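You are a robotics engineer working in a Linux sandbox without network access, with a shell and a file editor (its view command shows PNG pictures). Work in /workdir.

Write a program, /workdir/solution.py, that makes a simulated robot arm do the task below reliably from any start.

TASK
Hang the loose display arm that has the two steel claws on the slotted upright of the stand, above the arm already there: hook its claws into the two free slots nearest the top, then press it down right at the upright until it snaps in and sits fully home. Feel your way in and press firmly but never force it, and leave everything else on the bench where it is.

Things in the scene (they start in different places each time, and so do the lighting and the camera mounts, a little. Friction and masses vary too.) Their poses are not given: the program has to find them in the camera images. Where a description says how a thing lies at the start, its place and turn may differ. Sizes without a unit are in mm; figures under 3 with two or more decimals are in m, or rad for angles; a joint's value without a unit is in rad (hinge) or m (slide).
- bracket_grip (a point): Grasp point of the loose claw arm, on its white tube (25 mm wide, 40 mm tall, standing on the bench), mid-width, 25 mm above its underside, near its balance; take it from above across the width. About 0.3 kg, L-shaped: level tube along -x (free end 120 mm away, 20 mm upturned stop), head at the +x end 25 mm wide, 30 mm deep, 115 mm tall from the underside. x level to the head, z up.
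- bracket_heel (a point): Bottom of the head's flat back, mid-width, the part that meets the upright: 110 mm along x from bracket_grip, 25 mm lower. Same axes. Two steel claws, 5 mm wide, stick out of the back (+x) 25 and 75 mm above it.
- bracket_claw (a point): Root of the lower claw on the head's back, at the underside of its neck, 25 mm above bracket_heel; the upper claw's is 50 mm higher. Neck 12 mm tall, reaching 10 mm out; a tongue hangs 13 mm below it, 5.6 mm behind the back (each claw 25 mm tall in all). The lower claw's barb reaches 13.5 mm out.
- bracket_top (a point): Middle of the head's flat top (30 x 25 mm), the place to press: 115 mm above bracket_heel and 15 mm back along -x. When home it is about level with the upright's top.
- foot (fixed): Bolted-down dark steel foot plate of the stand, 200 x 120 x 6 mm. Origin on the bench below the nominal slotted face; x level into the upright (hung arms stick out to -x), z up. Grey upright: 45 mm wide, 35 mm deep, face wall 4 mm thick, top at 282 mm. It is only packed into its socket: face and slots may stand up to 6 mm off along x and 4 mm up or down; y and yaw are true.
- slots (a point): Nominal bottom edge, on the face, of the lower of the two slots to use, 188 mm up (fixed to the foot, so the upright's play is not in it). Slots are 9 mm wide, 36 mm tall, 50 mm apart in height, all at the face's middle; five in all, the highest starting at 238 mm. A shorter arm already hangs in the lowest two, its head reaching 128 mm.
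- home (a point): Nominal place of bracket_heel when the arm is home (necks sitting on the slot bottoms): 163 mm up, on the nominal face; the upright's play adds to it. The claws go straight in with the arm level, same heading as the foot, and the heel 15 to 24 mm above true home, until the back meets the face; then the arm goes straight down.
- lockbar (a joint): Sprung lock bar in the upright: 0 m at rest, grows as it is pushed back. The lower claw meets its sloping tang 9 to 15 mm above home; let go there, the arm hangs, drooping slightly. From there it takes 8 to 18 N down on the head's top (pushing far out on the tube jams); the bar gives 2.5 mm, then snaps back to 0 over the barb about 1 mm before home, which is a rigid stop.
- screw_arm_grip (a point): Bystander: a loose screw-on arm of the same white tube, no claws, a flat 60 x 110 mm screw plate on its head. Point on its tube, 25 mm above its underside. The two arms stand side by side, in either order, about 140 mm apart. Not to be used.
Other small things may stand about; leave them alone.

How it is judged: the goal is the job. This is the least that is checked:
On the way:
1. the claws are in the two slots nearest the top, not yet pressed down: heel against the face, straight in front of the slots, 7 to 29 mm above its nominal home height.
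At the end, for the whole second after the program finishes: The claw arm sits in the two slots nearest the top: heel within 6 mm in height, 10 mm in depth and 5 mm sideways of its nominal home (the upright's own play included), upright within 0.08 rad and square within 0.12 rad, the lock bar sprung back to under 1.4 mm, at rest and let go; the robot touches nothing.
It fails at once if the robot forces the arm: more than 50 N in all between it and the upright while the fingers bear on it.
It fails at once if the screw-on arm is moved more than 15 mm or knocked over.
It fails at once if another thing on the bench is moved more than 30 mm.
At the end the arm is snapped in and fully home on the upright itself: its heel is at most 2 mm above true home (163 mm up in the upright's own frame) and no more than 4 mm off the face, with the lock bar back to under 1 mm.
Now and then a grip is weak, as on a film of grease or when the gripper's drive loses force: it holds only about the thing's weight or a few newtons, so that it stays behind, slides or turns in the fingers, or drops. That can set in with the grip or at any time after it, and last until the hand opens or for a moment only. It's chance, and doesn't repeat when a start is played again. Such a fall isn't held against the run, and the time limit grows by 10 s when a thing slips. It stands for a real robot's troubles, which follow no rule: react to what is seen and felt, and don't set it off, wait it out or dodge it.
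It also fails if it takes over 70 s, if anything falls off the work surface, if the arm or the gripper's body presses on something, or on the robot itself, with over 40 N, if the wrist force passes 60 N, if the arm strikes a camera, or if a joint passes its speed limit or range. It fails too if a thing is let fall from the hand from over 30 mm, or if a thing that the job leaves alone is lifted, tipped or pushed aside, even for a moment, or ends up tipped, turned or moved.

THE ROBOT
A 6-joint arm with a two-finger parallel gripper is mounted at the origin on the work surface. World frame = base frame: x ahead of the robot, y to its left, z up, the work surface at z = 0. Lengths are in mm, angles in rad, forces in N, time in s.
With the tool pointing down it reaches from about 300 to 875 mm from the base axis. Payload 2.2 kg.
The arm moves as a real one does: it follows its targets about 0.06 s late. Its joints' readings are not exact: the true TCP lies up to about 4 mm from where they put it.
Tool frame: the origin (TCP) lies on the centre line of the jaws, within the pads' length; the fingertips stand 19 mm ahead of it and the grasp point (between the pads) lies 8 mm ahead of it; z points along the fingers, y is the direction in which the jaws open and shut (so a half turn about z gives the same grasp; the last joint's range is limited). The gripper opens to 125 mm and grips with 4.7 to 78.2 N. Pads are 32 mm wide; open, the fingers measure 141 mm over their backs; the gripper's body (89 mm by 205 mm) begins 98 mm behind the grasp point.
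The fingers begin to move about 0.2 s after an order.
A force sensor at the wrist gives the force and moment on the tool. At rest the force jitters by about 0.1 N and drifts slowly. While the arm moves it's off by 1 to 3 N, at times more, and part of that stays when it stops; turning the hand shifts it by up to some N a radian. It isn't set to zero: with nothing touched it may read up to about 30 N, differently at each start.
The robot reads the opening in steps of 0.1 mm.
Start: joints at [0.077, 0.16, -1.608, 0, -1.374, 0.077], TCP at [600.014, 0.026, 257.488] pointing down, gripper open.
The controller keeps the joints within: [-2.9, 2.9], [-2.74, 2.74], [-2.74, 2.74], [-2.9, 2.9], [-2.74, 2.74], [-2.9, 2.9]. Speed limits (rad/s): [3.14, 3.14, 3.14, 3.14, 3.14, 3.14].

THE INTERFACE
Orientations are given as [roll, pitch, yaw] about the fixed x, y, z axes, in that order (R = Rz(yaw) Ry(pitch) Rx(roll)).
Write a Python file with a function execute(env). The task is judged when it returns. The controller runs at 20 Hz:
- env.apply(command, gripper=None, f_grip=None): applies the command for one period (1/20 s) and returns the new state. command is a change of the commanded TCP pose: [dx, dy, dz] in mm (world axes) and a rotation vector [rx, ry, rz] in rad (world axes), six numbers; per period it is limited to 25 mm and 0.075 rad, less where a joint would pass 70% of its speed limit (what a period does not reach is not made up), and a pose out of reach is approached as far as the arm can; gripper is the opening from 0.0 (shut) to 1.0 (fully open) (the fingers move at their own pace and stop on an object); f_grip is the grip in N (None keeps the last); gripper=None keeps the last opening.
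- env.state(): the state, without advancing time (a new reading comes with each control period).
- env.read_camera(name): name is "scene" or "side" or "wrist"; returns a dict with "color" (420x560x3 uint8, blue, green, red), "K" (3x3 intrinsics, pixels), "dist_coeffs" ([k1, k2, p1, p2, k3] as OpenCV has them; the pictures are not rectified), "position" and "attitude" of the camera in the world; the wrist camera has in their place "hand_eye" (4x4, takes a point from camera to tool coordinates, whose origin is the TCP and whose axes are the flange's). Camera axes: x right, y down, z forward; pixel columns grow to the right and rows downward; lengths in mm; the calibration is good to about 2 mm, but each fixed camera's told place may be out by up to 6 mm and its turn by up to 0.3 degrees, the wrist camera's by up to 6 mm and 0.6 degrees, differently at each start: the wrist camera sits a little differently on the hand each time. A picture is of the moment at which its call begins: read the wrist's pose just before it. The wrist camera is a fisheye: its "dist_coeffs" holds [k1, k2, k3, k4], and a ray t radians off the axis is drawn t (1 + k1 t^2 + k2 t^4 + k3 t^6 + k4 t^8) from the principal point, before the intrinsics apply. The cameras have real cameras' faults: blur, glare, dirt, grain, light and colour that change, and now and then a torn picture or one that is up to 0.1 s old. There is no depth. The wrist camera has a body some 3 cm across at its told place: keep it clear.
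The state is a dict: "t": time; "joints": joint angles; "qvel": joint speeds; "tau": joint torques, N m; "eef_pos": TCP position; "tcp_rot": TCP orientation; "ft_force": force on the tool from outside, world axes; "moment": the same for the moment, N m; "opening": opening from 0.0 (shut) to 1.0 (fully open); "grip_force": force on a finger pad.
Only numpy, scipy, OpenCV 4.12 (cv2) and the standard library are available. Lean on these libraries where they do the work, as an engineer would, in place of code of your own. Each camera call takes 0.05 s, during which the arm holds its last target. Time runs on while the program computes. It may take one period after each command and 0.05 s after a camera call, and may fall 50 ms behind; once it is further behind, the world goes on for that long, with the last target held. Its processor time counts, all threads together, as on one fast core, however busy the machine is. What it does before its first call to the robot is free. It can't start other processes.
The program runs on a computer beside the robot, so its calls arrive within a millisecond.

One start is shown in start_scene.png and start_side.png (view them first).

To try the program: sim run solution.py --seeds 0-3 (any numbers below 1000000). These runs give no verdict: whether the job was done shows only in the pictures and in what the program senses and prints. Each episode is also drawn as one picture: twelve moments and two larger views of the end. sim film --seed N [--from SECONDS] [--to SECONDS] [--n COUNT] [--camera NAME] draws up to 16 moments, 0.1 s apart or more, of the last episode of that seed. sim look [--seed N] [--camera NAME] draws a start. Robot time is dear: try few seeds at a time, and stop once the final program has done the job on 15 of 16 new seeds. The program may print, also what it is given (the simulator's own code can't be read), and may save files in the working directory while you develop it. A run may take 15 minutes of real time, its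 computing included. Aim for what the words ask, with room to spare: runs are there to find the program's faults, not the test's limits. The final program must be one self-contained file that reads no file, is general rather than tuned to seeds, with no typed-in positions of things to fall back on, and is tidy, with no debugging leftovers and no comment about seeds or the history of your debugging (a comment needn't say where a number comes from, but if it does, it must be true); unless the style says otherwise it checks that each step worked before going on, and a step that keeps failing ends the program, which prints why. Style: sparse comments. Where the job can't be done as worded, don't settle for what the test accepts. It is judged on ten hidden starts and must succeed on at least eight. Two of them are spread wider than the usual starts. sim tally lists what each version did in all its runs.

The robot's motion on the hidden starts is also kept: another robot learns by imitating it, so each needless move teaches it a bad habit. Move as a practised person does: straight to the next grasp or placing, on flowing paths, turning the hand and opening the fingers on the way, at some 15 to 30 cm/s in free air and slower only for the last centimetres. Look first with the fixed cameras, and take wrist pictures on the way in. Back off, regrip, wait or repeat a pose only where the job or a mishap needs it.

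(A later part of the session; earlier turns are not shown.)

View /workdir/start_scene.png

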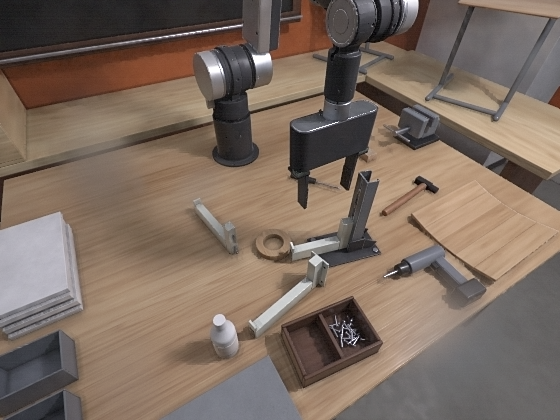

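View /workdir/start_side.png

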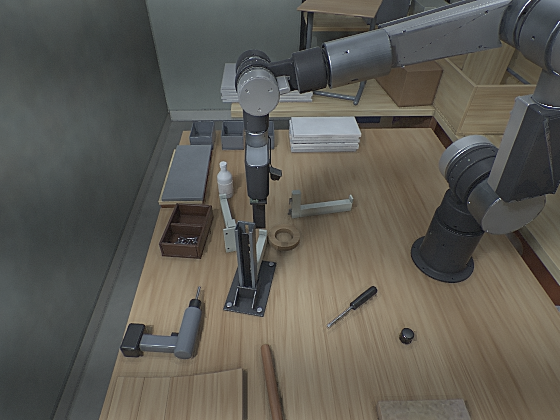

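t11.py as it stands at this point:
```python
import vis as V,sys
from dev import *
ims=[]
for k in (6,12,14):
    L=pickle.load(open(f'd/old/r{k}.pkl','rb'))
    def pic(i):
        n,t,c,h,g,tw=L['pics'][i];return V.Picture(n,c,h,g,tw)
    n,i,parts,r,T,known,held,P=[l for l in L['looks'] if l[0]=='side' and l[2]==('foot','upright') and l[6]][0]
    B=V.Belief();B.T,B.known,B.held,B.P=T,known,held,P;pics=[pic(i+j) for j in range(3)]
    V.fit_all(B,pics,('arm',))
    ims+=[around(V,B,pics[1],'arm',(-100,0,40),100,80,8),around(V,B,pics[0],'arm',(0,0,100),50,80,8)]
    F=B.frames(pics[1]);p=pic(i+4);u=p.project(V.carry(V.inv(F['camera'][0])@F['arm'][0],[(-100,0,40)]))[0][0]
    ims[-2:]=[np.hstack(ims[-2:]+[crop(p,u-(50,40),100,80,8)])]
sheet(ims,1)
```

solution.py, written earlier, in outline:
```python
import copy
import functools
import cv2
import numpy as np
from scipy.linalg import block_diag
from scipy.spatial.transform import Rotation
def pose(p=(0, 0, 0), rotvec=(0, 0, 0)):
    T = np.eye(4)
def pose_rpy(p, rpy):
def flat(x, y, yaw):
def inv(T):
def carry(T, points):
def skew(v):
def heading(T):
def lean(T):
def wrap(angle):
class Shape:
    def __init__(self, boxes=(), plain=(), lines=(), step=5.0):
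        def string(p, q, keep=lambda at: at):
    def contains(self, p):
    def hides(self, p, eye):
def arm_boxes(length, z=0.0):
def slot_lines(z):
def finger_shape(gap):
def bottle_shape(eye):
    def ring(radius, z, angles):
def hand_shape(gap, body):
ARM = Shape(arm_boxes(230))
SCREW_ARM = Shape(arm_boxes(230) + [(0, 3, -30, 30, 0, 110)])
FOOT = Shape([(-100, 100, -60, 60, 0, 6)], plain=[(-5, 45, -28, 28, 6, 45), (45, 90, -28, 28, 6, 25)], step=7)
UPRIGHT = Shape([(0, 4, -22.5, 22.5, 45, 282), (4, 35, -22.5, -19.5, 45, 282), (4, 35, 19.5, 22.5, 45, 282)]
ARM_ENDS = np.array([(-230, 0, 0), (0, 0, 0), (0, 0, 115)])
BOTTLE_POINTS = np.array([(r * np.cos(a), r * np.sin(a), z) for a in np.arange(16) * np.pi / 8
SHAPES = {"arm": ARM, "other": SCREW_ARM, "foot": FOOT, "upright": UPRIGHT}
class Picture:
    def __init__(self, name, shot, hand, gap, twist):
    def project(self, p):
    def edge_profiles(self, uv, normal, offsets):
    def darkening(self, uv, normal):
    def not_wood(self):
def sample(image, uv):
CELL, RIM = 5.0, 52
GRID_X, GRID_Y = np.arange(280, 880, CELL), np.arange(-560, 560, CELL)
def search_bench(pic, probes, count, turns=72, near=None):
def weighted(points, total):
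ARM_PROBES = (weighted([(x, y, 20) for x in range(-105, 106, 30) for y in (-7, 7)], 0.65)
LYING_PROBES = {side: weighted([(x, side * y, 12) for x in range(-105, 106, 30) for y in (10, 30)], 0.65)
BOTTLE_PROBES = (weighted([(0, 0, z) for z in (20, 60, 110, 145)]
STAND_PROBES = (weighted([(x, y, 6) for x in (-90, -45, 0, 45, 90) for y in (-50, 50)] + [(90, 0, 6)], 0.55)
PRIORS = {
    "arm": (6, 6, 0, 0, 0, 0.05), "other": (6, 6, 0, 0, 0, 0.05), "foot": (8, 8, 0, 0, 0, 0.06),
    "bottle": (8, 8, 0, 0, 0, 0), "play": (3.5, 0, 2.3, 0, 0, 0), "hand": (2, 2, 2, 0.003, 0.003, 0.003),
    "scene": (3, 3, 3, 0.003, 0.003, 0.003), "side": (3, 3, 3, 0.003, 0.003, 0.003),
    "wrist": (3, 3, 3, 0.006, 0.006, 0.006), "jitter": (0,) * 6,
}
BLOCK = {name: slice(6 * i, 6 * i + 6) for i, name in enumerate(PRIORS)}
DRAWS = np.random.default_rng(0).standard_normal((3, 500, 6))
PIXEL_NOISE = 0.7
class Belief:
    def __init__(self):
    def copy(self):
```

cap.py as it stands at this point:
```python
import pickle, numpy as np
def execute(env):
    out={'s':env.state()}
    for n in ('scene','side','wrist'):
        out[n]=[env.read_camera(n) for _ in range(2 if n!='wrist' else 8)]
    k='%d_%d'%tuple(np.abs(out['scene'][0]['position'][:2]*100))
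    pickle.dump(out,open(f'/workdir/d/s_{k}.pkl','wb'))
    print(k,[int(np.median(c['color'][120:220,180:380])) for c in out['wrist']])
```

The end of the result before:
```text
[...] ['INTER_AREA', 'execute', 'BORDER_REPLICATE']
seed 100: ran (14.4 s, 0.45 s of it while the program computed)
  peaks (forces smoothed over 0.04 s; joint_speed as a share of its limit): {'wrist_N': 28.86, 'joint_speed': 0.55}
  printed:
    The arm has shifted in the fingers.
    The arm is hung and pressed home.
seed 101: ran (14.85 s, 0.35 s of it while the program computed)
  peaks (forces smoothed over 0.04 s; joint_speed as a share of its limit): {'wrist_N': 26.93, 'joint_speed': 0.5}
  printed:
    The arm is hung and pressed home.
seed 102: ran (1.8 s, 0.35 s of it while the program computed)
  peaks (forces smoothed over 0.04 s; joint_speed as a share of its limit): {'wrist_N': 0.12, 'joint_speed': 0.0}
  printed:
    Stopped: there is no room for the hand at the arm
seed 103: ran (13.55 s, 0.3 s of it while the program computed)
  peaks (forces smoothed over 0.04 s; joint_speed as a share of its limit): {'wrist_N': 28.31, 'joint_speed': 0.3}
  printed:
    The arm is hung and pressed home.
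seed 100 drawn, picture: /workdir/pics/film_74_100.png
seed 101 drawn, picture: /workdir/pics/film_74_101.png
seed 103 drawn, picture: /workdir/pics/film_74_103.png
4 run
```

```bash
cd /workdir && sim look --seed 102; sim look --seed 102 --camera side; sim run cap.py --seeds 102; cat dev.py; ls -t d | head -3
```

View /workdir/pics/film_74_100.png

```text
picture: /workdir/pics/look_9.png
picture: /workdir/pics/look_10.png
seed 102: ran (1.9 s)
  peaks (forces smoothed over 0.04 s; joint_speed as a share of its limit): {'wrist_N': 0.12, 'joint_speed': 0.0}
  printed:
    104821_38248 [178, 179, 178, 182, 179, 174, 179, 178]
1 run
import pickle,cv2,numpy as np,time
def load(k,V):
    d=pickle.load(open(f'/workdir/d/s{k}.pkl','rb'));s=d['s']
    H=V.pose_rpy(s['eef_pos'],s['tcp_rot'])
    return {n:V.Picture(n,d[n][0],H,125) for n in ('scene','side','wrist')}
def draw(V,im,pic,cam,shape,T,col,sc,o):
    if not len(shape.points): return
    eye=V.carry(V.inv(T),cam[:3,3]);p=shape.points[~shape.hides(shape.points,eye)]
    if not len(p): return
    for u in pic.project(V.carry(V.inv(cam)@T,p))[0]:
        cv2.circle(im,tuple(int(a) for a in ((u-o+.5)*sc-.5)*8),8,col,-1,cv2.LINE_AA,3)
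def crop(pic,o,w,h,sc):
    M=np.array([[sc,0,(.5-o[0])*sc-.5],[0,sc,(.5-o[1])*sc-.5]],float)
    return cv2.warpAffine(pic.color.astype(np.uint8),M,(int(w*sc),int(h*sc)),flags=cv2.INTER_CUBIC)
def sheet(ims,n,f='/workdir/d/v.png'):
    ims=ims+[ims[0]*0]*(-len(ims)%n)
    cv2.imwrite(f,np.vstack([np.hstack(ims[i:i+n]) for i in range(0,len(ims),n)]))
def overlay(V,B,pic,o,w,h,sc,parts=('fingers','arm','other','foot','upright')):
    o=np.array(o);im=crop(pic,o,w,h,sc);F=B.frames(pic)
    for part in parts:
        if part not in F or (part=='fingers' and pic.name!='wrist'): continue
        sh=B.shape(pic,part)
        p=sh.points[B.visible(pic,part,sh.points)]
        if len(p):
            for u in pic.project(V.carry(V.inv(F['camera'][0])@F[part][0],p))[0]:
                cv2.circle(im,tuple(int(a) for a in ((u-o+.5)*sc-.5)*8),8 if sc>2.5 else 4,(255,0,255) if part=='other' else (0,0,255),-1,cv2.LINE_AA,3)
    return im
def vec(T): return np.r_[T[:3,3],cv2.Rodrigues(T[:3,:3])[0].ravel()*1000].round(1)
def around(V,B,pic,part,p,w,h,sc):
    F=B.frames(pic);u=pic.project(V.carry(V.inv(F['camera'][0])@F[part][0],[p]))[0][0]
    return overlay(V,B,pic,u-(w/2,h/2),w,h,sc)
np.set_printoptions(precision=2,suppress=True,linewidth=220)
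s_104821_38248.pkl
v.png
out.txt
```

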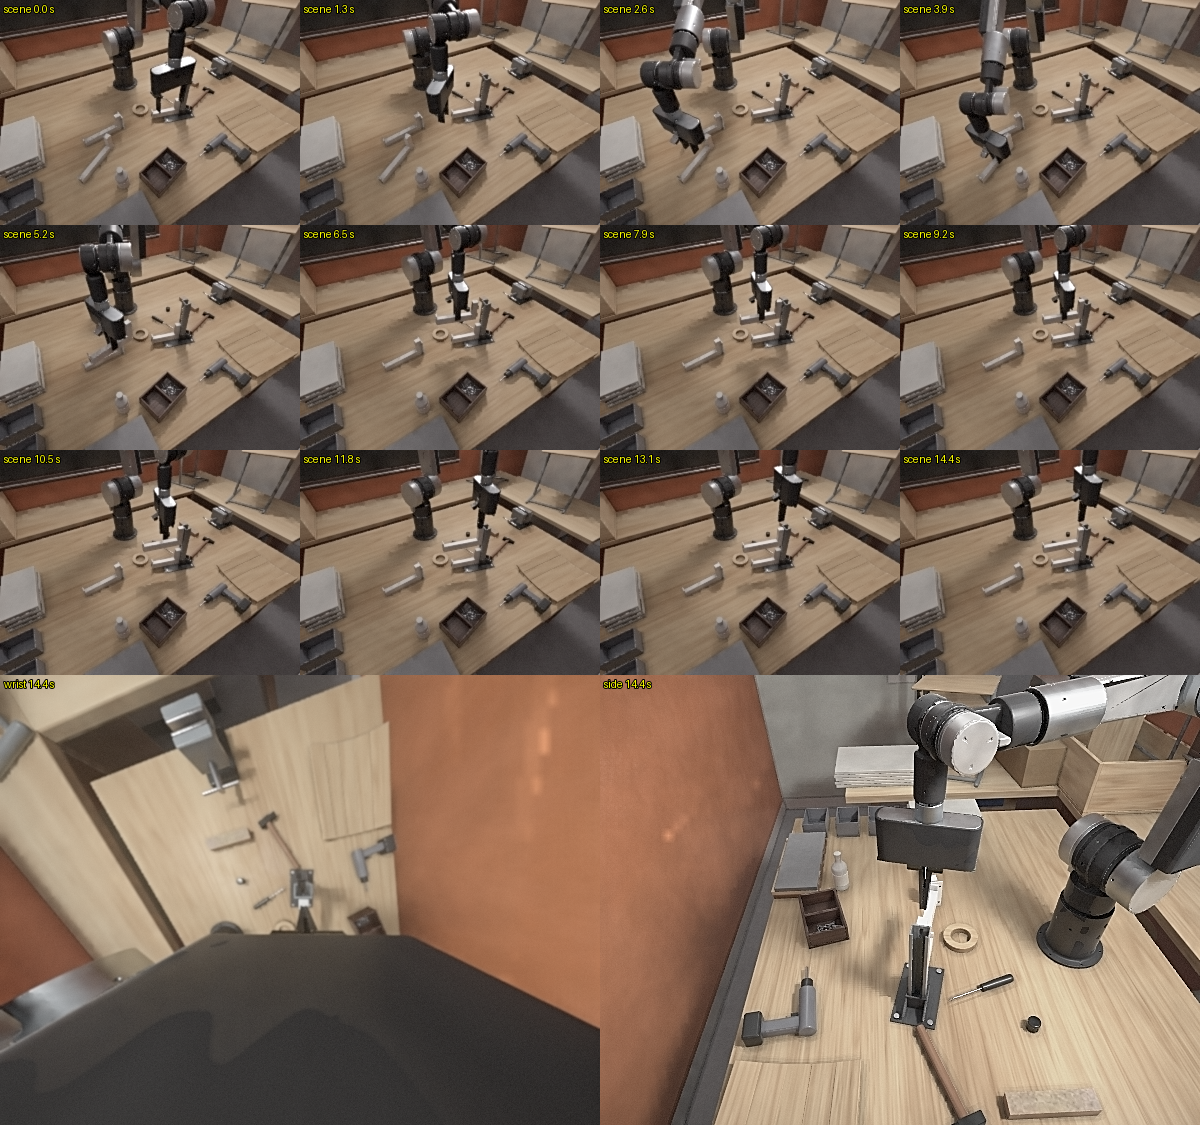

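```bash
cd /workdir && mv d/s_104821_38248.pkl d/s102.pkl && sed -i 's/H,125)/H,125,np.zeros(6))/' dev.py && cat > t11.py <<'P'
import solution as V,sys
from dev import *
k=int(sys.argv[1]);P=load(k,V)
B=V.find_stand(V.Belief(),P['scene'],P['side']);B=V.find_arms(B,P['scene'],P['side']);B=V.find_bottle(B,P['scene'],P['side'])
for n in B.known:print(n,vec(B.T[n]))
J=V.Job.__new__(V.Job);J.belief=B;ob=J.obstacles()
print([(s,round(V.clearance(B.T['arm']@V.pose((s-110,0,37))@V.DOWN,ob),1)) for s in range(-110,71,10)])
sheet([overlay(V,B,P['scene'],(40,130),400,280,2.5,('arm','other','bottle','foot','upright'))],1)
P
python3 t11.py 102
```

View /workdir/d/v.png

```text
arm [ 571.8  197.     0.     0.     0.  1646.2]
jitter [0. 0. 0. 0. 0. 0.]
other [ 639.2 -179.6   -0.     0.    -0.  1652.3]
foot [ 614.5  127.9    0.     0.     0.  1449.7]
[(-110, np.float64(0.0)), (-100, np.float64(0.0)), (-90, np.float64(0.0)), (-80, np.float64(0.0)), (-70, np.float64(0.0)), (-60, np.float64(0.0)), (-50, np.float64(0.0)), (-40, np.float64(0.0)), (-30, np.float64(0.0)), (-20, np.float64(0.0)), (-10, np.float64(0.0)), (0, np.float64(0.0)), (10, np.float64(0.0)), (20, np.float64(0.0)), (30, np.float64(0.0)), (40, np.float64(0.0)), (50, np.float64(0.0)), (60, np.float64(0.0)), (70, np.float64(0.0))]
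```

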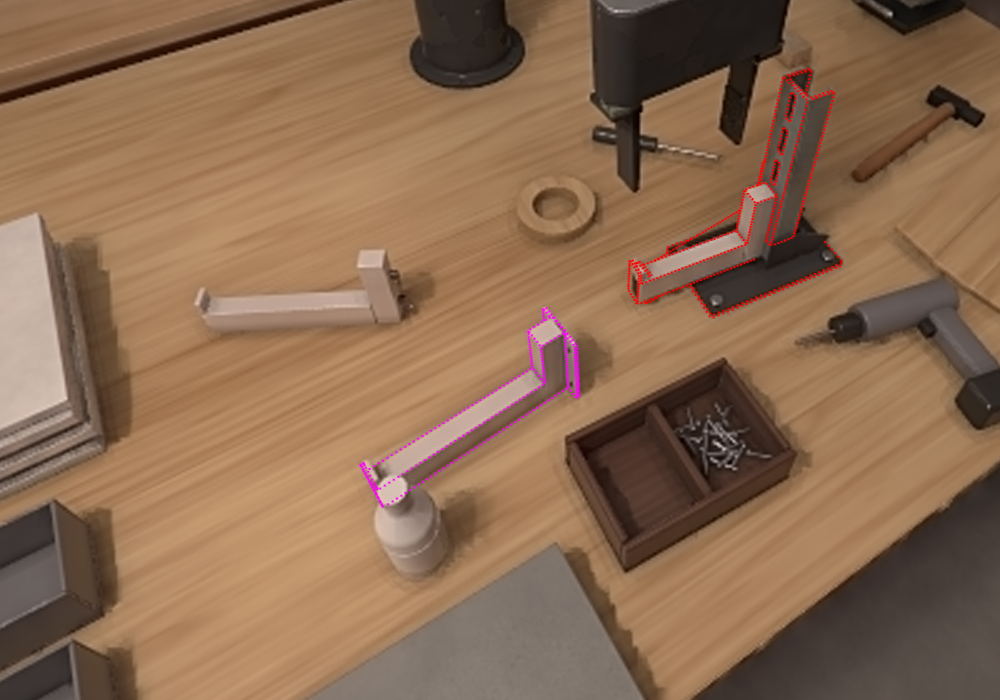

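```bash
cd /workdir && cat > cap.py <<'P'
import pickle, numpy as np
def execute(env):
    out={'s':env.state()}
    for n in ('scene','side','wrist'):
        out[n]=[env.read_camera(n)]
    k='%d_%d'%tuple(np.abs(out['scene'][0]['position'][:2]*100))
    pickle.dump(out,open(f'/workdir/d/s_{k}.pkl','wb'))
    print('KEY',k)
P
sim run cap.py --seeds 200-247 > d/out.txt; python3 - <<'P'
import re,os
for m in re.finditer(r'seed (\d+): (?:(?!\nseed \d+: ).)*?KEY (\d+_\d+)',open('d/out.txt').read(),re.S): os.replace(f'd/s_{m[2]}.pkl',f'd/s{m[1]}.pkl')
P
head -4 d/out.txt
cat > t12.py <<'P'
import solution as V,sys
from dev import *
for k in list(range(24))+[102]+list(range(200,248)):
    P=load(k,V);sc,sd=P['scene'],P['side']
    B=V.find_stand(V.Belief(),sc,sd);tr=[]
    for r,(score,*place) in enumerate(V.search_bench(sc,V.ARM_PROBES,14)):
        T=V.flat(*place)@V.HEEL
        if V.on_stand(B,T):continue
        t=B.copy();t.place('arm',T);s=V.fit_all(t,(sc,sd),('arm',))
        n=[t.visible(p,'arm',V.ARM.points).sum() for p in (sc,sd)]
        tr.append((s+.3*score,s,score,r,n,t.T['arm']))
    tr.sort(key=lambda t:-t[0]);keep=[]
    for t in tr:
        if all(V.separation(t[5],u[5])>25 for u in keep):keep.append(t)
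    print(k,vec(B.T['foot'])[[0,1,5]].round(),' | '.join('%.2f %.2f r%d n%d,%d (%d %d %.1f)'%(t[1],t[2],t[3],*t[4],*t[5][:2,3],V.heading(t[5])) for t in keep[:4]))
P
python3 t12.py
```

```text
seed 200: ran (1.45 s)
  peaks (forces smoothed over 0.04 s; joint_speed as a share of its limit): {'wrist_N': 0.12, 'joint_speed': 0.0}
  printed:
    KEY 102293_37507
0 [ 503.  210. 1279.] 0.60 0.96 r0 n247,139 (461 -450 -2.6) | 0.50 0.92 r1 n241,231 (458 -164 1.4) | 0.34 0.73 r13 n206,131 (510 100 -1.9) | 0.23 0.82 r6 n241,228 (800 -306 1.5)
1 [ 598.  301. 1357.] 0.48 0.95 r1 n246,102 (616 -363 -1.2) | 0.45 1.00 r0 n248,235 (474 -260 1.1) | 0.31 0.78 r4 n23,141 (537 379 -1.2) | 0.32 0.73 r9 n203,94 (614 186 -1.8)
2 [ 553.  272. 1327.] 0.56 0.98 r0 n241,19 (630 -209 1.5) | 0.49 0.98 r1 n248,238 (433 -182 1.9) | 0.37 0.68 r12 n69,95 (551 312 1.4) | 0.15 0.92 r2 n247,226 (934 -264 0.3)
3 [ 564.  106. 1621.] 0.61 0.73 r7 n248,180 (514 -347 3.1) | 0.40 0.86 r1 n243,230 (416 -211 1.7) | 0.21 0.73 r9 n237,247 (807 79 -1.3) | 0.14 0.85 r2 n241,238 (826 -273 1.4)
4 [ 634.  306. 1316.] 0.51 0.91 r0 n241,109 (596 -158 1.3) | 0.52 0.83 r1 n241,230 (413 -274 1.6) | 0.34 0.78 r6 n48,132 (630 377 1.4) | 0.28 0.82 r3 n19,56 (562 456 -1.0)
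5 [ 440.  251. 1410.] 0.52 0.82 r1 n246,245 (569 -139 0.7) | 0.48 0.93 r0 n245,239 (415 -359 1.0) | 0.32 0.75 r5 n202,206 (463 140 -1.8) | 0.32 0.69 r9 n240,246 (841 -59 -1.1)
6 [ 548.  198. 1495.] 0.53 0.78 r4 n249,179 (474 -379 -2.2) | 0.41 0.87 r0 n241,230 (410 -237 1.6) | 0.30 0.73 r8 n203,180 (585 87 -1.6) | 0.23 0.77 r5 n239,247 (850 79 -1.2)
7 [ 475.  274. 1551.] 0.48 0.95 r1 n247,151 (438 -452 -2.8) | 0.44 0.95 r0 n249,229 (395 -273 1.4) | 0.26 0.81 r8 n236,187 (751 82 -1.3) | 0.22 0.75 r12 n32,238 (243 194 2.6)
8 [ 562.  178. 1739.] 0.54 0.75 r10 n248,100 (600 -223 1.2) | 0.48 0.74 r12 n241,235 (443 -193 1.5) | 0.25 0.78 r6 n21,241 (175 154 2.8) | 0.24 0.79 r4 n237,247 (816 86 -1.3)
9 [ 664.  112. 1735.] 0.55 0.80 r2 n241,195 (581 -152 1.2) | 0.51 0.90 r0 n225,234 (408 -253 1.4) | 0.29 0.82 r1 n192,208 (727 21 -1.4) | 0.20 0.68 r9 n179,244 (822 -507 -1.6)
10 [ 522.  122. 1360.] 0.51 0.95 r0 n249,19 (581 -174 1.8) | 0.44 0.92 r1 n247,194 (373 -247 2.6) | 0.25 0.74 r11 n198,149 (542 14 -1.8) | 0.20 0.78 r9 n239,247 (793 61 -1.6)
11 [ 542.   84. 1289.] 0.57 0.88 r1 n250,2 (592 -197 1.8) | 0.53 0.80 r3 n246,241 (280 -317 3.0) | 0.27 0.71 r10 n200,122 (552 -23 -1.9) | 0.23 0.76 r7 n238,247 (785 99 -1.5)
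12 [ 657.  264. 1662.] 0.57 0.97 r2 n247,197 (446 -318 -2.9) | 0.44 0.98 r0 n244,28 (670 -408 1.0) | 0.20 0.82 r8 n249,247 (702 -322 -2.8) | 0.19 0.83 r6 n1,177 (613 343 -1.0)
13 [ 557.  225. 1668.] 0.46 0.94 r1 n248,87 (628 -226 1.1) | 0.44 0.96 r0 n248,238 (402 -141 1.9) | 0.31 0.74 r6 n190,139 (596 124 -1.5) | 0.17 0.83 r2 n249,248 (728 -376 -2.6)
14 [ 669.  245. 1789.] 0.55 0.96 r1 n254,199 (501 -342 -2.1) | 0.52 1.00 r0 n225,21 (646 -230 1.3) | 0.30 0.80 r6 n29,164 (623 299 -1.1) | 0.30 0.76 r10 n237,246 (801 91 -1.2)
15 [ 490.  147. 1520.] 0.55 1.00 r0 n251,19 (578 -211 1.7) | 0.55 1.00 r1 n236,248 (489 -342 0.1) | 0.27 0.76 r7 n238,246 (848 19 -1.3) | 0.14 0.83 r4 n247,248 (730 -376 -2.5)
16 [ 654.  289. 1483.] 0.55 0.92 r0 n249,67 (583 -204 2.0) | 0.53 0.81 r3 n241,244 (496 -479 -1.7) | 0.26 0.79 r7 n40,82 (557 449 -1.1) | 0.23 0.82 r2 n201,229 (826 -283 1.6)
17 [ 588.  203. 1492.] 0.56 0.96 r0 n248,245 (376 -344 2.4) | 0.57 0.84 r4 n241,186 (581 -177 1.2) | 0.34 0.74 r9 n203,143 (623 94 -1.6) | 0.24 0.73 r10 n238,247 (789 64 -1.5)
18 [ 518.  319. 1318.] 0.59 0.89 r1 n248,242 (403 -230 2.0) | 0.51 0.96 r0 n241,31 (638 -162 1.3) | 0.31 0.74 r11 n204,140 (535 202 -1.8) | 0.29 0.76 r5 n32,114 (376 588 1.9)
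19 [ 594.  284. 1310.] 0.55 0.95 r0 n243,135 (611 -322 0.6) | 0.51 0.92 r1 n255,176 (648 -192 1.7) | 0.36 0.77 r6 n53,138 (582 353 1.5) | 0.30 0.74 r10 n100,118 (411 572 1.9)
20 [ 473.  204. 1581.] 0.53 0.88 r1 n243,231 (402 -231 1.7) | 0.51 0.78 r7 n247,181 (512 -280 2.8) | 0.26 0.73 r11 n244,247 (520 98 -1.6) | 0.20 0.78 r6 n238,247 (835 81 -1.4)
21 [ 511.  134. 1327.] 0.47 1.00 r0 n247,124 (658 -246 0.9) | 0.45 0.89 r3 n241,230 (459 -234 1.4) | 0.29 0.74 r11 n52,218 (254 141 2.9) | 0.24 0.86 r4 n237,247 (798 92 -1.4)
22 [ 592.  152. 1661.] 0.55 0.99 r0 n246,242 (514 -207 0.8) | 0.51 0.94 r1 n241,34 (585 -227 1.5) | 0.21 0.72 r12 n48,198 (463 360 2.0) | 0.15 0.86 r3 n249,248 (719 -387 -2.5)
23 [ 575.  149. 1344.] 0.53 0.99 r1 n248,246 (394 -323 -2.5) | 0.49 1.00 r0 n248,81 (618 -265 1.2) | 0.24 0.79 r7 n237,247 (815 103 -1.3) | 0.21 0.87 r4 n246,249 (728 -342 -2.7)
102 [ 615.  125. 1450.] 0.51 0.69 r5 n252,172 (637 -178 1.7) | 0.33 0.71 r4 n58,142 (573 198 1.6) | 0.13 0.85 r0 n51,249 (532 264 -0.8) | 0.16 0.75 r2 n241,237 (824 -287 1.4)
200 [ 560.  264. 1376.] 0.55 0.82 r4 n239,228 (552 -300 -0.6) | 0.50 0.90 r0 n242,228 (407 -297 1.5) | 0.27 0.73 r13 n204,125 (576 141 -1.8) | 0.16 0.83 r3 n250,248 (738 -378 -2.6)
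201 [ 498.  145. 1621.] 0.55 0.91 r1 n241,6 (580 -265 1.6) | 0.54 0.93 r0 n248,243 (402 -296 2.1) | 0.27 0.74 r6 n221,222 (545 44 -1.6) | 0.17 0.82 r3 n249,248 (704 -367 -2.7)
202 [ 430.   77. 1677.] 0.54 0.98 r0 n252,156 (527 -459 -1.9) | 0.46 0.97 r1 n245,209 (385 -203 1.7) | 0.25 0.86 r2 n238,247 (773 61 -1.4) | 0.24 0.72 r11 n244,246 (762 -192 -1.5)
203 [ 630.  158. 1406.] 0.52 0.73 r4 n248,150 (514 -174 1.9) | 0.48 0.81 r1 n248,146 (597 -147 2.1) | 0.28 0.71 r7 n194,101 (651 51 -1.7) | 0.23 0.73 r6 n239,247 (790 55 -1.5)
204 [ 653.  116. 1527.] 0.47 1.00 r1 n248,241 (387 -212 2.0) | 0.44 1.00 r0 n242,122 (554 -202 1.7) | 0.31 0.79 r8 n216,228 (788 -318 1.6) | 0.22 0.85 r5 n238,247 (814 87 -1.5)
205 [ 646.  160. 1387.] 0.58 0.96 r1 n247,185 (385 -171 -3.1) | 0.53 1.00 r0 n241,7 (587 -231 1.6) | 0.31 0.77 r12 n241,229 (804 -287 1.6) | 0.20 0.80 r9 n247,249 (762 174 -2.3)
206 [ 554.   94. 1457.] 0.54 0.85 r1 n249,230 (392 -331 -2.1) | 0.49 0.90 r0 n241,96 (551 -243 1.6) | 0.30 0.72 r10 n198,152 (583 -8 -1.7) | 0.22 0.81 r3 n249,241 (720 -318 -2.9)
207 [ 443.  275. 1611.] 0.59 0.97 r1 n241,20 (646 -217 1.4) | 0.53 0.99 r0 n248,243 (318 -286 2.1) | 0.23 0.81 r5 n237,247 (795 107 -1.4) | 0.22 0.81 r3 n223,240 (825 -286 1.3)
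208 [ 637.  188. 1647.] 0.48 0.89 r0 n241,99 (671 -249 1.7) | 0.21 0.77 r10 n237,247 (807 97 -1.5) | 0.21 0.75 r13 n28,241 (218 167 2.7) | 0.17 0.78 r9 n0,233 (596 235 -1.1)
209 [ 505.  258. 1277.] 0.53 0.91 r1 n247,161 (424 -258 2.9) | 0.44 0.85 r5 n243,232 (362 -180 1.6) | 0.27 0.86 r3 n54,96 (351 468 -0.7) | 0.26 0.84 r6 n238,188 (778 59 -1.3)
210 [ 589.   81. 1791.] 0.56 0.98 r0 n247,168 (444 -196 2.4) | 0.48 0.97 r1 n248,233 (728 -65 1.6) | 0.21 0.80 r12 n238,247 (822 67 -1.3) | 0.19 0.86 r8 n249,248 (722 -373 -2.6)
211 [ 638.  306. 1655.] 0.58 0.88 r6 n247,149 (423 -392 3.1) | 0.49 0.98 r0 n249,234 (738 -76 1.5) | 0.21 0.87 r7 n26,107 (563 429 -1.1) | 0.21 0.80 r11 n238,247 (810 61 -1.3)
212 [ 538.  175. 1735.] 0.46 0.90 r0 n248,240 (346 -142 1.8) | 0.24 0.75 r7 n239,247 (799 47 -1.5) | 0.22 0.70 r12 n189,244 (821 -533 -1.6)
213 [ 441.  218. 1677.] 0.55 0.96 r1 n245,239 (563 -186 0.6) | 0.47 0.98 r0 n248,237 (300 -50 1.7) | 0.26 0.71 r10 n243,247 (499 118 -1.5) | 0.21 0.78 r5 n239,247 (800 43 -1.4)
214 [ 580.  104. 1812.] 0.56 0.92 r0 n251,174 (488 -311 -2.2) | 0.46 0.92 r1 n249,62 (617 -248 1.9) | 0.24 0.78 r6 n47,241 (205 142 2.8) | 0.22 0.81 r3 n237,249 (831 39 -1.2)
215 [ 614.  232. 1782.] 0.50 0.98 r0 n248,165 (517 -430 -2.4) | 0.45 0.94 r1 n249,236 (397 -236 1.8) | 0.30 0.77 r12 n63,167 (556 333 -1.1) | 0.19 0.84 r4 n237,247 (829 100 -1.4)
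216 [ 630.  152. 1378.] 0.54 0.99 r1 n249,245 (413 -448 -1.9) | 0.39 1.00 r0 n241,25 (627 -177 1.3) | 0.30 0.78 r8 n236,247 (820 104 -1.3) | 0.30 0.75 r12 n39,198 (525 347 1.9)
217 [ 469.  157. 1656.] 0.51 0.85 r1 n241,232 (303 -226 1.6) | 0.40 0.78 r5 n247,187 (370 -302 -3.0) | 0.25 0.73 r11 n214,217 (514 59 -1.6) | 0.18 0.79 r4 n239,241 (718 -309 -2.9)
218 [ 653.  283. 1656.] 0.51 0.98 r0 n241,0 (615 -185 1.6) | 0.43 0.97 r1 n239,247 (544 -281 0.3) | 0.20 0.81 r6 n175,229 (820 -279 1.6) | 0.20 0.79 r7 n238,247 (801 96 -1.5)
219 [ 619.  131. 1856.] 0.46 1.00 r0 n241,113 (650 -164 1.5) | 0.31 0.78 r6 n63,139 (528 265 1.9) | 0.25 0.76 r8 n241,247 (764 78 -1.6) | 0.20 0.82 r4 n249,248 (728 -354 -2.7)
220 [ 605.  121. 1819.] 0.63 0.97 r1 n248,184 (490 -189 1.9) | 0.57 1.00 r0 n249,239 (428 -263 1.9) | 0.26 0.78 r8 n238,247 (810 82 -1.3) | 0.25 0.75 r12 n61,182 (485 313 2.0)
221 [ 578.  243. 1671.] 0.51 0.96 r0 n247,246 (301 -345 -2.4) | 0.44 0.86 r1 n251,15 (586 -229 1.8) | 0.24 0.71 r7 n191,145 (619 139 -1.5) | 0.22 0.76 r5 n238,247 (801 62 -1.5)
222 [ 549.  342. 1790.] 0.53 1.00 r1 n248,1 (630 -283 1.3) | 0.50 1.00 r0 n246,239 (462 -265 1.0) | 0.21 0.83 r3 n237,247 (797 108 -1.3) | 0.20 0.84 r2 n249,241 (717 -318 -2.9)
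223 [ 506.  309. 1457.] 0.53 0.86 r0 n247,189 (395 -277 -2.7) | 0.27 0.73 r11 n203,208 (539 197 -1.7) | 0.23 0.74 r8 n41,248 (245 183 2.6) | 0.23 0.74 r10 n241,246 (781 -59 -1.4)
224 [ 630.  198. 1339.] 0.67 0.87 r3 n182,172 (378 -455 -3.0) | 0.49 1.00 r0 n241,232 (468 -163 1.3) | 0.26 0.76 r13 n61,181 (536 415 1.9) | 0.22 0.77 r12 n237,247 (783 118 -1.4)
225 [ 484.  170. 1412.] 0.54 1.00 r0 n248,86 (584 -393 -1.4) | 0.47 0.97 r1 n250,233 (402 -186 1.7) | 0.28 0.73 r10 n202,155 (504 62 -1.8) | 0.25 0.82 r4 n237,247 (792 96 -1.3)
226 [ 626.  163. 1276.] 0.53 0.83 r3 n244,212 (555 -331 -0.9) | 0.47 0.96 r0 n245,234 (418 -268 1.8) | 0.24 0.82 r5 n238,247 (784 69 -1.5) | 0.21 0.88 r2 n249,249 (728 -348 -2.7)
227 [ 592.  308. 1496.] 0.50 1.00 r1 n246,239 (408 -258 0.9) | 0.48 1.00 r0 n241,13 (569 -251 1.7) | 0.19 0.95 r2 n242,250 (930 -277 0.3) | 0.25 0.75 r9 n238,249 (856 37 -1.2)
228 [ 543.   90. 1440.] 0.58 0.83 r6 n247,180 (463 -409 -2.9) | 0.53 0.96 r0 n241,231 (419 -197 1.5) | 0.31 0.81 r8 n25,241 (179 134 2.8) | 0.31 0.80 r9 n237,247 (840 77 -1.2)
229 [ 519.  277. 1293.] 0.53 0.89 r0 n251,68 (615 -172 1.7) | 0.47 0.88 r1 n243,172 (569 -341 0.7) | 0.29 0.71 r11 n201,143 (532 167 -1.9) | 0.19 0.75 r7 n238,247 (799 78 -1.5)
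230 [ 441.  151. 1860.] 0.60 1.00 r1 n241,228 (379 -278 1.5) | 0.60 1.00 r0 n241,25 (579 -194 1.6) | 0.19 0.82 r3 n238,247 (788 53 -1.4) | 0.18 0.82 r4 n241,236 (810 -272 1.4)
231 [ 463.  196. 1782.] 0.59 0.65 r4 n239,142 (617 -341 0.1) | 0.44 0.67 r1 n241,236 (342 -186 1.4) | 0.23 0.70 r0 n239,247 (804 38 -1.4) | 0.19 0.57 r10 n33,236 (171 137 3.0)
232 [ 520.  185. 1429.] 0.56 0.94 r0 n243,190 (639 -171 0.3) | 0.51 0.92 r1 n250,236 (430 -297 1.4) | 0.34 0.73 r13 n210,182 (553 77 -1.7) | 0.27 0.82 r5 n238,247 (807 69 -1.4)
233 [ 593.  239. 1532.] 0.54 0.92 r1 n241,2 (637 -254 1.4) | 0.52 0.98 r0 n248,245 (548 -404 -1.5) | 0.19 0.81 r3 n237,247 (790 81 -1.4) | 0.21 0.73 r13 n249,232 (767 -106 1.7)
234 [ 582.  228. 1450.] 0.60 0.97 r0 n247,173 (404 -349 2.7) | 0.48 0.86 r1 n241,230 (311 -247 1.5) | 0.33 0.80 r7 n5,180 (522 334 -0.9) | 0.26 0.82 r3 n238,247 (814 71 -1.4)
235 [ 483.  157. 1330.] 0.46 0.83 r3 n240,163 (595 -234 0.3) | 0.45 0.85 r0 n251,237 (315 -195 1.7) | 0.31 0.76 r9 n206,150 (500 46 -1.8) | 0.18 0.81 r5 n249,241 (722 -323 -2.9)
236 [ 527.  130. 1713.] 0.59 0.97 r0 n241,244 (507 -436 -1.6) | 0.46 0.89 r1 n248,235 (397 -142 1.7) | 0.23 0.85 r3 n225,249 (730 -350 -2.7) | 0.26 0.73 r13 n213,223 (578 36 -1.5)
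237 [ 506.   78. 1746.] 0.60 1.00 r1 n249,140 (532 -430 -2.0) | 0.49 1.00 r0 n249,208 (473 -201 1.3) | 0.30 0.79 r6 n237,247 (798 87 -1.4) | 0.29 0.75 r13 n18,241 (178 142 2.9)
238 [ 597.  162. 1658.] 0.53 0.99 r0 n247,149 (484 -168 2.3) | 0.41 0.81 r10 n248,178 (676 -334 -1.5) | 0.22 0.88 r5 n57,243 (512 323 -0.6) | 0.21 0.90 r4 n201,249 (743 -363 -2.7)
239 [ 465.   93. 1514.] 0.53 0.98 r1 n245,216 (576 -210 0.6) | 0.49 1.00 r0 n247,113 (614 -301 1.1) | 0.22 0.74 r12 n176,229 (822 -292 1.6) | 0.21 0.76 r6 n237,247 (798 84 -1.5)
240 [ 518.  231. 1519.] 0.63 0.87 r2 n247,151 (423 -277 3.0) | 0.44 0.97 r0 n241,230 (353 -222 1.6) | 0.27 0.75 r13 n193,146 (543 114 -1.7) | 0.20 0.85 r3 n238,247 (797 38 -1.4)
241 [ 524.  158. 1528.] 0.40 0.88 r1 n241,244 (427 -516 -1.4) | 0.37 0.90 r0 n241,99 (564 -172 1.6) | 0.27 0.73 r8 n247,237 (822 165 1.7) | 0.25 0.73 r7 n193,168 (556 54 -1.7)
242 [ 604.  161. 1348.] 0.51 1.00 r0 n248,170 (728 -313 1.4) | 0.52 1.00 r1 n241,244 (423 -484 -1.7) | 0.24 0.83 r4 n237,247 (790 124 -1.5) | 0.25 0.77 r10 n27,241 (215 156 2.7)
243 [ 550.  276. 1520.] 0.55 0.90 r2 n248,146 (521 -122 2.0) | 0.50 1.00 r0 n243,232 (416 -133 1.5) | 0.20 0.90 r3 n249,251 (735 -341 -2.8) | 0.21 0.76 r10 n238,180 (842 30 -1.2)
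244 [ 483.  113. 1661.] 0.49 0.96 r1 n241,248 (515 -391 -0.5) | 0.35 0.99 r0 n241,26 (634 -186 1.4) | 0.28 0.74 r7 n154,149 (509 -58 -1.5) | 0.20 0.80 r3 n238,247 (775 92 -1.4)
245 [ 442.  253. 1338.] 0.50 0.97 r1 n241,226 (481 -313 1.8) | 0.47 0.97 r0 n249,229 (400 -262 1.4) | 0.27 0.79 r6 n238,247 (825 89 -1.4) | 0.21 0.79 r5 n245,249 (723 -353 -2.7)
246 [ 624.  286. 1701.] 0.58 0.93 r0 n248,0 (665 -395 1.6) | 0.45 0.80 r4 n241,232 (381 -267 1.7) | 0.24 0.78 r6 n151,141 (562 364 -1.0) | 0.21 0.79 r5 n239,247 (812 47 -1.4)
247 [ 487.  260. 1760.] 0.61 0.87 r1 n247,213 (486 -190 2.7) | 0.51 0.91 r0 n241,238 (424 -135 1.4) | 0.27 0.74 r11 n240,247 (555 165 -1.4) | 0.19 0.74 r10 n238,247 (800 74 -1.5)
```

```bash
cd /workdir && cat > t13.py <<'P'
import solution as V,sys
from dev import *
ims=[]
for k in (102,208,212,219,223,231):
    p=load(k,V)['scene']
    ims+= [cv2.resize(p.color[130:380,30:330].astype(np.uint8),None,fx=1.3,fy=1.3),cv2.resize(np.dstack([p.not_wood[130:380,30:330]*255]*3).astype(np.uint8),None,fx=1.3,fy=1.3)]
sheet(ims,4)
P
python3 t13.py
```

View /workdir/d/v.png

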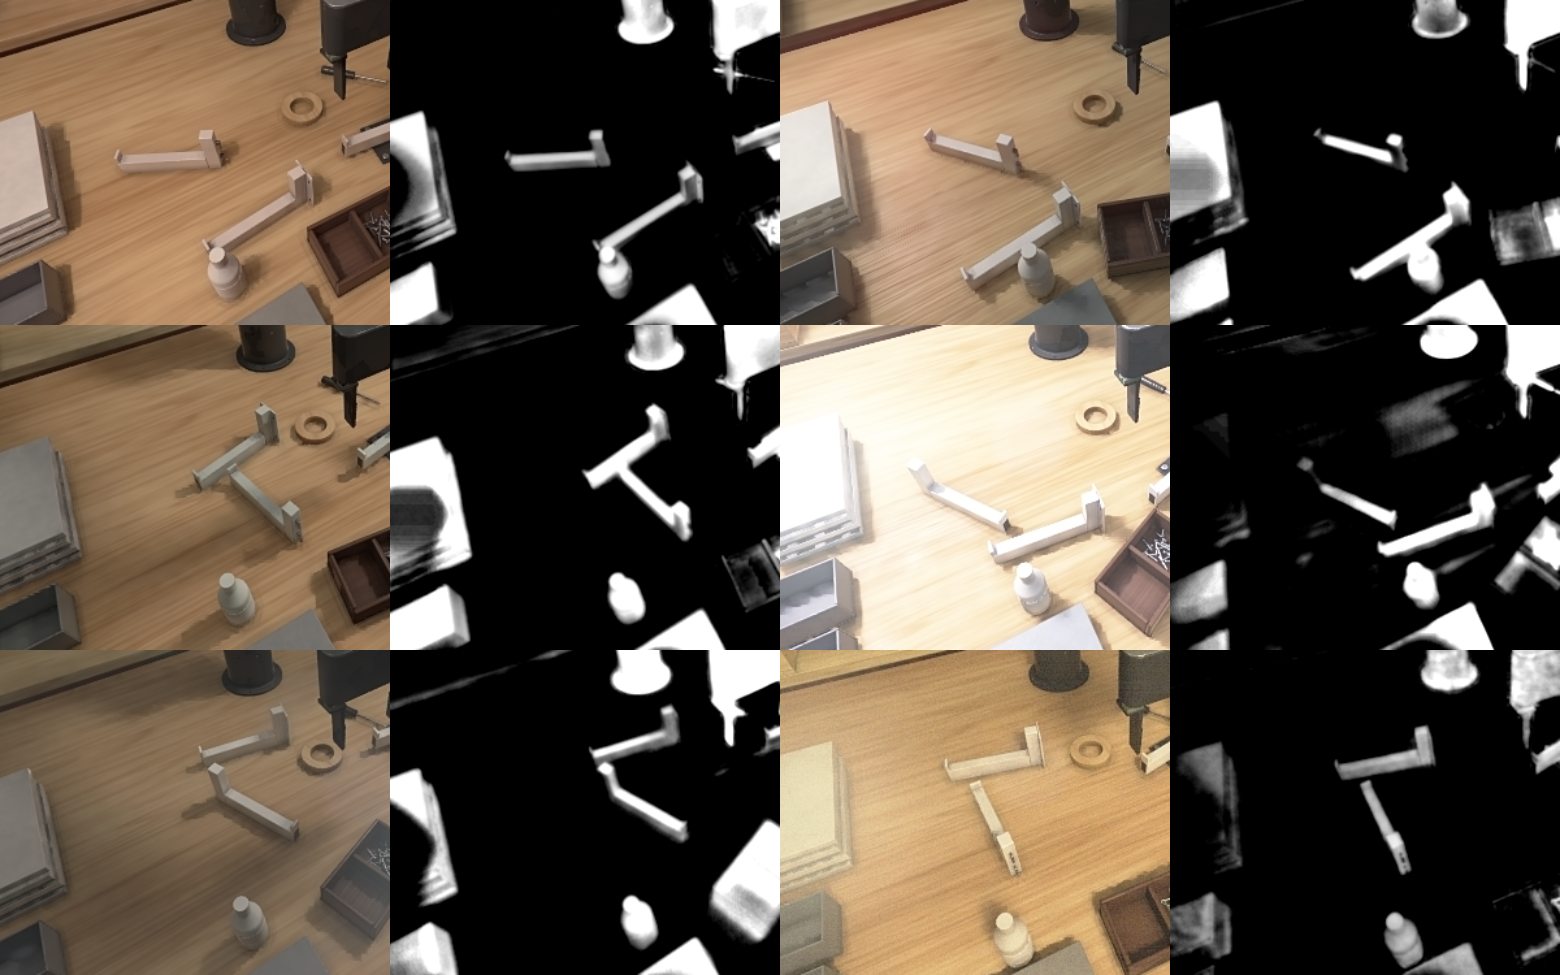

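```bash
cd /workdir && cat > t14.py <<'P'
import solution as V,sys
from dev import *
GT={}
for k in list(range(24))+[102]+list(range(200,248)):
    P=load(k,V);sc,sd=P['scene'],P['side']
    B=V.find_stand(V.Belief(),sc,sd);tr=[]
    for r,(score,*place) in enumerate(V.search_bench(sc,V.ARM_PROBES,90)):
        T=V.flat(*place)@V.HEEL
        if V.separation(T,B.T['foot']@V.pose((100,0,0)))<50:continue
        t=B.copy();t.place('arm',T);s=V.fit_all(t,(sc,sd),('arm',))
        tr.append((s+.1*score,s,score,r,t.T['arm']))
    tr.sort(key=lambda t:-t[0]);keep=[]
    for t in tr:
        if all(V.separation(t[4],u[4])>25 for u in keep):keep.append(t)
    GT[k]=(B,[t[4] for t in keep[:2]])
    if max(keep[0][3],keep[1][3])>9 or keep[1][1]<.39 or keep[2][1]>.33: print(k,' | '.join('%.2f %.2f r%d (%d %d %.1f)'%(t[1],t[2],t[3],*t[4][:2,3],V.heading(t[4])) for t in keep[:4]))
pickle.dump(GT,open('d/GT.pkl','wb'))
P
time python3 t14.py
```

```text
8 0.54 0.75 r10 (600 -223 1.2) | 0.48 0.74 r12 (443 -193 1.5) | 0.27 0.58 r45 (376 68 -0.5) | 0.24 0.79 r4 (816 86 -1.3)
102 0.51 0.69 r5 (637 -178 1.7) | 0.49 0.65 r14 (452 -304 1.1) | 0.25 0.57 r36 (822 -334 1.6) | 0.24 0.53 r49 (796 -580 -1.5)
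205 0.58 0.96 r1 (385 -171 -3.1) | 0.53 1.00 r0 (587 -231 1.6) | 0.35 0.59 r73 (804 -335 1.6) | 0.30 0.63 r54 (804 155 1.7)
207 0.59 0.97 r1 (646 -217 1.4) | 0.53 0.99 r0 (318 -286 2.1) | 0.34 0.60 r38 (821 -331 1.6) | 0.30 0.69 r17 (227 154 2.7)
208 0.56 0.69 r24 (499 -304 0.7) | 0.48 0.89 r0 (671 -249 1.7) | 0.25 0.54 r84 (238 134 -2.9) | 0.23 0.66 r33 (825 -535 -1.6)
212 0.46 0.90 r0 (346 -142 1.8) | 0.43 0.58 r45 (659 -225 0.2) | 0.27 0.66 r17 (826 -75 -1.4) | 0.24 0.63 r23 (820 -326 1.6)
216 0.54 0.99 r1 (413 -448 -1.9) | 0.39 1.00 r0 (627 -177 1.3) | 0.32 0.62 r54 (789 217 1.8) | 0.26 0.87 r2 (549 312 -0.7)
217 0.55 0.63 r27 (590 -276 0.1) | 0.51 0.85 r1 (303 -226 1.6) | 0.31 0.50 r89 (191 138 -2.8) | 0.27 0.58 r46 (804 -561 -1.5)
219 0.53 0.57 r82 (398 -493 -2.5) | 0.46 1.00 r0 (650 -164 1.5) | 0.29 0.59 r73 (513 275 0.5) | 0.25 0.76 r8 (764 78 -1.6)
223 0.53 0.86 r0 (395 -277 -2.7) | 0.47 0.70 r15 (319 -44 1.4) | 0.33 0.62 r43 (874 -206 -1.3) | 0.26 0.57 r71 (271 382 1.6)
227 0.50 1.00 r1 (408 -258 0.9) | 0.48 1.00 r0 (569 -251 1.7) | 0.34 0.65 r37 (807 185 1.9) | 0.28 0.54 r84 (509 514 -0.5)
228 0.58 0.83 r6 (463 -409 -2.9) | 0.53 0.96 r0 (419 -197 1.5) | 0.36 0.70 r27 (415 52 -0.4) | 0.35 0.63 r47 (847 21 -1.2)
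238 0.53 0.99 r0 (484 -168 2.3) | 0.52 0.77 r15 (674 -61 1.6) | 0.31 0.74 r23 (821 -96 -1.4) | 0.25 0.77 r17 (822 -275 1.6)
241 0.40 0.88 r1 (427 -516 -1.4) | 0.37 0.90 r0 (564 -172 1.6) | 0.27 0.73 r8 (822 165 1.7) | 0.20 0.70 r14 (824 -285 1.6)
242 0.52 1.00 r1 (423 -484 -1.7) | 0.51 1.00 r0 (728 -313 1.4) | 0.36 0.72 r26 (845 -191 -1.2) | 0.28 0.71 r29 (437 46 -0.4)
244 0.49 0.96 r1 (515 -391 -0.5) | 0.35 0.99 r0 (634 -186 1.4) | 0.28 0.62 r45 (713 -71 1.7) | 0.23 0.64 r30 (915 257 0.1)
245 0.50 0.97 r1 (481 -313 1.8) | 0.47 0.97 r0 (400 -262 1.4) | 0.34 0.56 r62 (798 -587 -1.5) | 0.34 0.54 r70 (449 85 -1.8)

real	1m11.949s
user	4m46.182s
sys	0m0.170s
```

```bash
cd /workdir && cat > t15.py <<'P'
import solution as V,sys
from dev import *
from multiprocessing import Pool
GT=pickle.load(open('d/GT.pkl','rb'));w=V.weighted
def mapf(pic,floor,gain,off,hat,norm):
    b,g,r=cv2.split(cv2.GaussianBlur(pic.color,(0,0),.8));warmth=(r-b)/(r+b+60)
    small=cv2.resize(np.clip(warmth*300+60,0,255).astype(np.uint8),None,fx=.25,fy=.25,interpolation=cv2.INTER_AREA)
    small=cv2.medianBlur(cv2.dilate(small,np.ones((3,3))),25)
    wood=(cv2.resize(small,warmth.shape[::-1]).astype(np.float32)-60)/300
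    m=np.clip((wood-warmth)/np.maximum(wood,floor)*gain-off,0,1)
    if hat: m=cv2.morphologyEx(m,cv2.MORPH_TOPHAT,np.ones((hat,hat)))
    if norm: m=m/np.maximum(cv2.GaussianBlur(cv2.dilate(m,np.ones((15,15))),(0,0),3),norm)
    return np.minimum(m,1)
PR={'old':V.ARM_PROBES,
'top':(w([(x,y,30) for x in range(-105,106,30) for y in (-7,7)],.65)+w([(95,0,z) for z in (60,85,108)],.35)
 +w([(x,y,20) for x in range(-100,51,30) for y in (-40,40)],-.7)+w([(-165,0,20),(-105,0,108),(150,0,20),(95,0,165)],-.3)),
'top2':(w([(x,y,30) for x in range(-105,106,30) for y in (-7,7)],.7)+w([(95,0,z) for z in (60,85,108)],.3)
 +w([(x,y,20) for x in range(-100,51,30) for y in (-40,40)],-.7)+w([(95,y,100) for y in (-45,45)],-.15)+w([(-165,0,20),(-105,0,108),(150,0,20),(95,0,165)],-.25))}
def ev(a):
    cv2.setNumThreads(1)
    pr,cfg=a;out=[]
    for k,(B,G) in GT.items():
        p=load(k,V)['scene'];p.__dict__['not_wood']=mapf(p,*cfg)
        c=[V.flat(*q[1:])@V.HEEL for q in V.search_bench(p,PR[pr],40)]
        c=[T for T in c if V.separation(T,B.T['foot']@V.pose((100,0,0)))>50]
        out.append((max(next((i for i,T in enumerate(c) if np.linalg.norm(V.carry(T@V.inv(V.HEEL),(0,0,0))-V.carry(g@V.inv(V.HEEL),(0,0,0)))<22 and abs(V.wrap(V.heading(T)-V.heading(g)))<.15),99) for g in G),k))
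    return a,round(np.mean([min(o[0],30) for o in out]),1),sorted(out)[::-1][:6]
if __name__=='__main__':
  with Pool(4) as P:
    for r in P.imap(ev,[(pr,c) for pr in PR for c in [(.12,2.2,.45,0,0),(.12,2.2,.45,25,0),(.08,3,.45,25,0),(.08,2.2,.3,25,.4),(.08,2.2,.3,0,.4),(.08,3,.6,25,.3)]]):print(r)
P
nproc; OMP_NUM_THREADS=1 OPENBLAS_NUM_THREADS=1 python3 t15.py
```

```text
4
(('old', (0.12, 2.2, 0.45, 0, 0)), np.float64(3.5), [(99, 219), (99, 212), (18, 217), (16, 208), (11, 238), (11, 223)])
(('old', (0.12, 2.2, 0.45, 25, 0)), np.float64(4.2), [(99, 236), (99, 219), (99, 212), (99, 21), (23, 209), (16, 217)])
(('old', (0.08, 3, 0.45, 25, 0)), np.float64(4.8), [(99, 238), (99, 236), (99, 210), (99, 209), (99, 203), (99, 200)])
(('old', (0.08, 2.2, 0.3, 25, 0.4)), np.float64(3.4), [(99, 238), (99, 203), (99, 200), (26, 236), (21, 209), (7, 208)])
(('old', (0.08, 2.2, 0.3, 0, 0.4)), np.float64(3.3), [(99, 238), (99, 203), (99, 200), (15, 214), (8, 8), (7, 208)])
(('old', (0.08, 3, 0.6, 25, 0.3)), np.float64(4.1), [(99, 245), (99, 238), (99, 236), (99, 203), (99, 200), (24, 209)])
(('top', (0.12, 2.2, 0.45, 0, 0)), np.float64(3.8), [(99, 238), (99, 219), (99, 203), (29, 212), (14, 208), (10, 200)])
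(('top', (0.12, 2.2, 0.45, 25, 0)), np.float64(4.4), [(99, 238), (99, 236), (99, 219), (99, 203), (28, 209), (27, 212)])
(('top', (0.08, 3, 0.45, 25, 0)), np.float64(4.2), [(99, 238), (99, 236), (99, 209), (99, 203), (99, 21), (17, 212)])
(('top', (0.08, 2.2, 0.3, 25, 0.4)), np.float64(3.4), [(99, 238), (99, 203), (24, 209), (22, 236), (20, 212), (11, 4)])
(('top', (0.08, 2.2, 0.3, 0, 0.4)), np.float64(3.1), [(99, 238), (99, 203), (22, 212), (12, 209), (10, 200), (7, 8)])
(('top', (0.08, 3, 0.6, 25, 0.3)), np.float64(3.6), [(99, 238), (99, 236), (99, 203), (27, 209), (24, 212), (12, 4)])
(('top2', (0.12, 2.2, 0.45, 0, 0)), np.float64(5.7), [(99, 238), (99, 229), (99, 215), (99, 214), (99, 209), (99, 208)])
(('top2', (0.12, 2.2, 0.45, 25, 0)), np.float64(6.3), [(99, 238), (99, 229), (99, 226), (99, 215), (99, 214), (99, 208)])
(('top2', (0.08, 3, 0.45, 25, 0)), np.float64(6.3), [(99, 247), (99, 243), (99, 238), (99, 236), (99, 232), (99, 220)])
(('top2', (0.08, 2.2, 0.3, 25, 0.4)), np.float64(5.0), [(99, 243), (99, 238), (99, 226), (99, 220), (99, 215), (99, 203)])
(('top2', (0.08, 2.2, 0.3, 0, 0.4)), np.float64(4.9), [(99, 243), (99, 238), (99, 220), (99, 215), (99, 214), (99, 203)])
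(('top2', (0.08, 3, 0.6, 25, 0.3)), np.float64(6.2), [(99, 247), (99, 243), (99, 238), (99, 236), (99, 232), (99, 226)])
```

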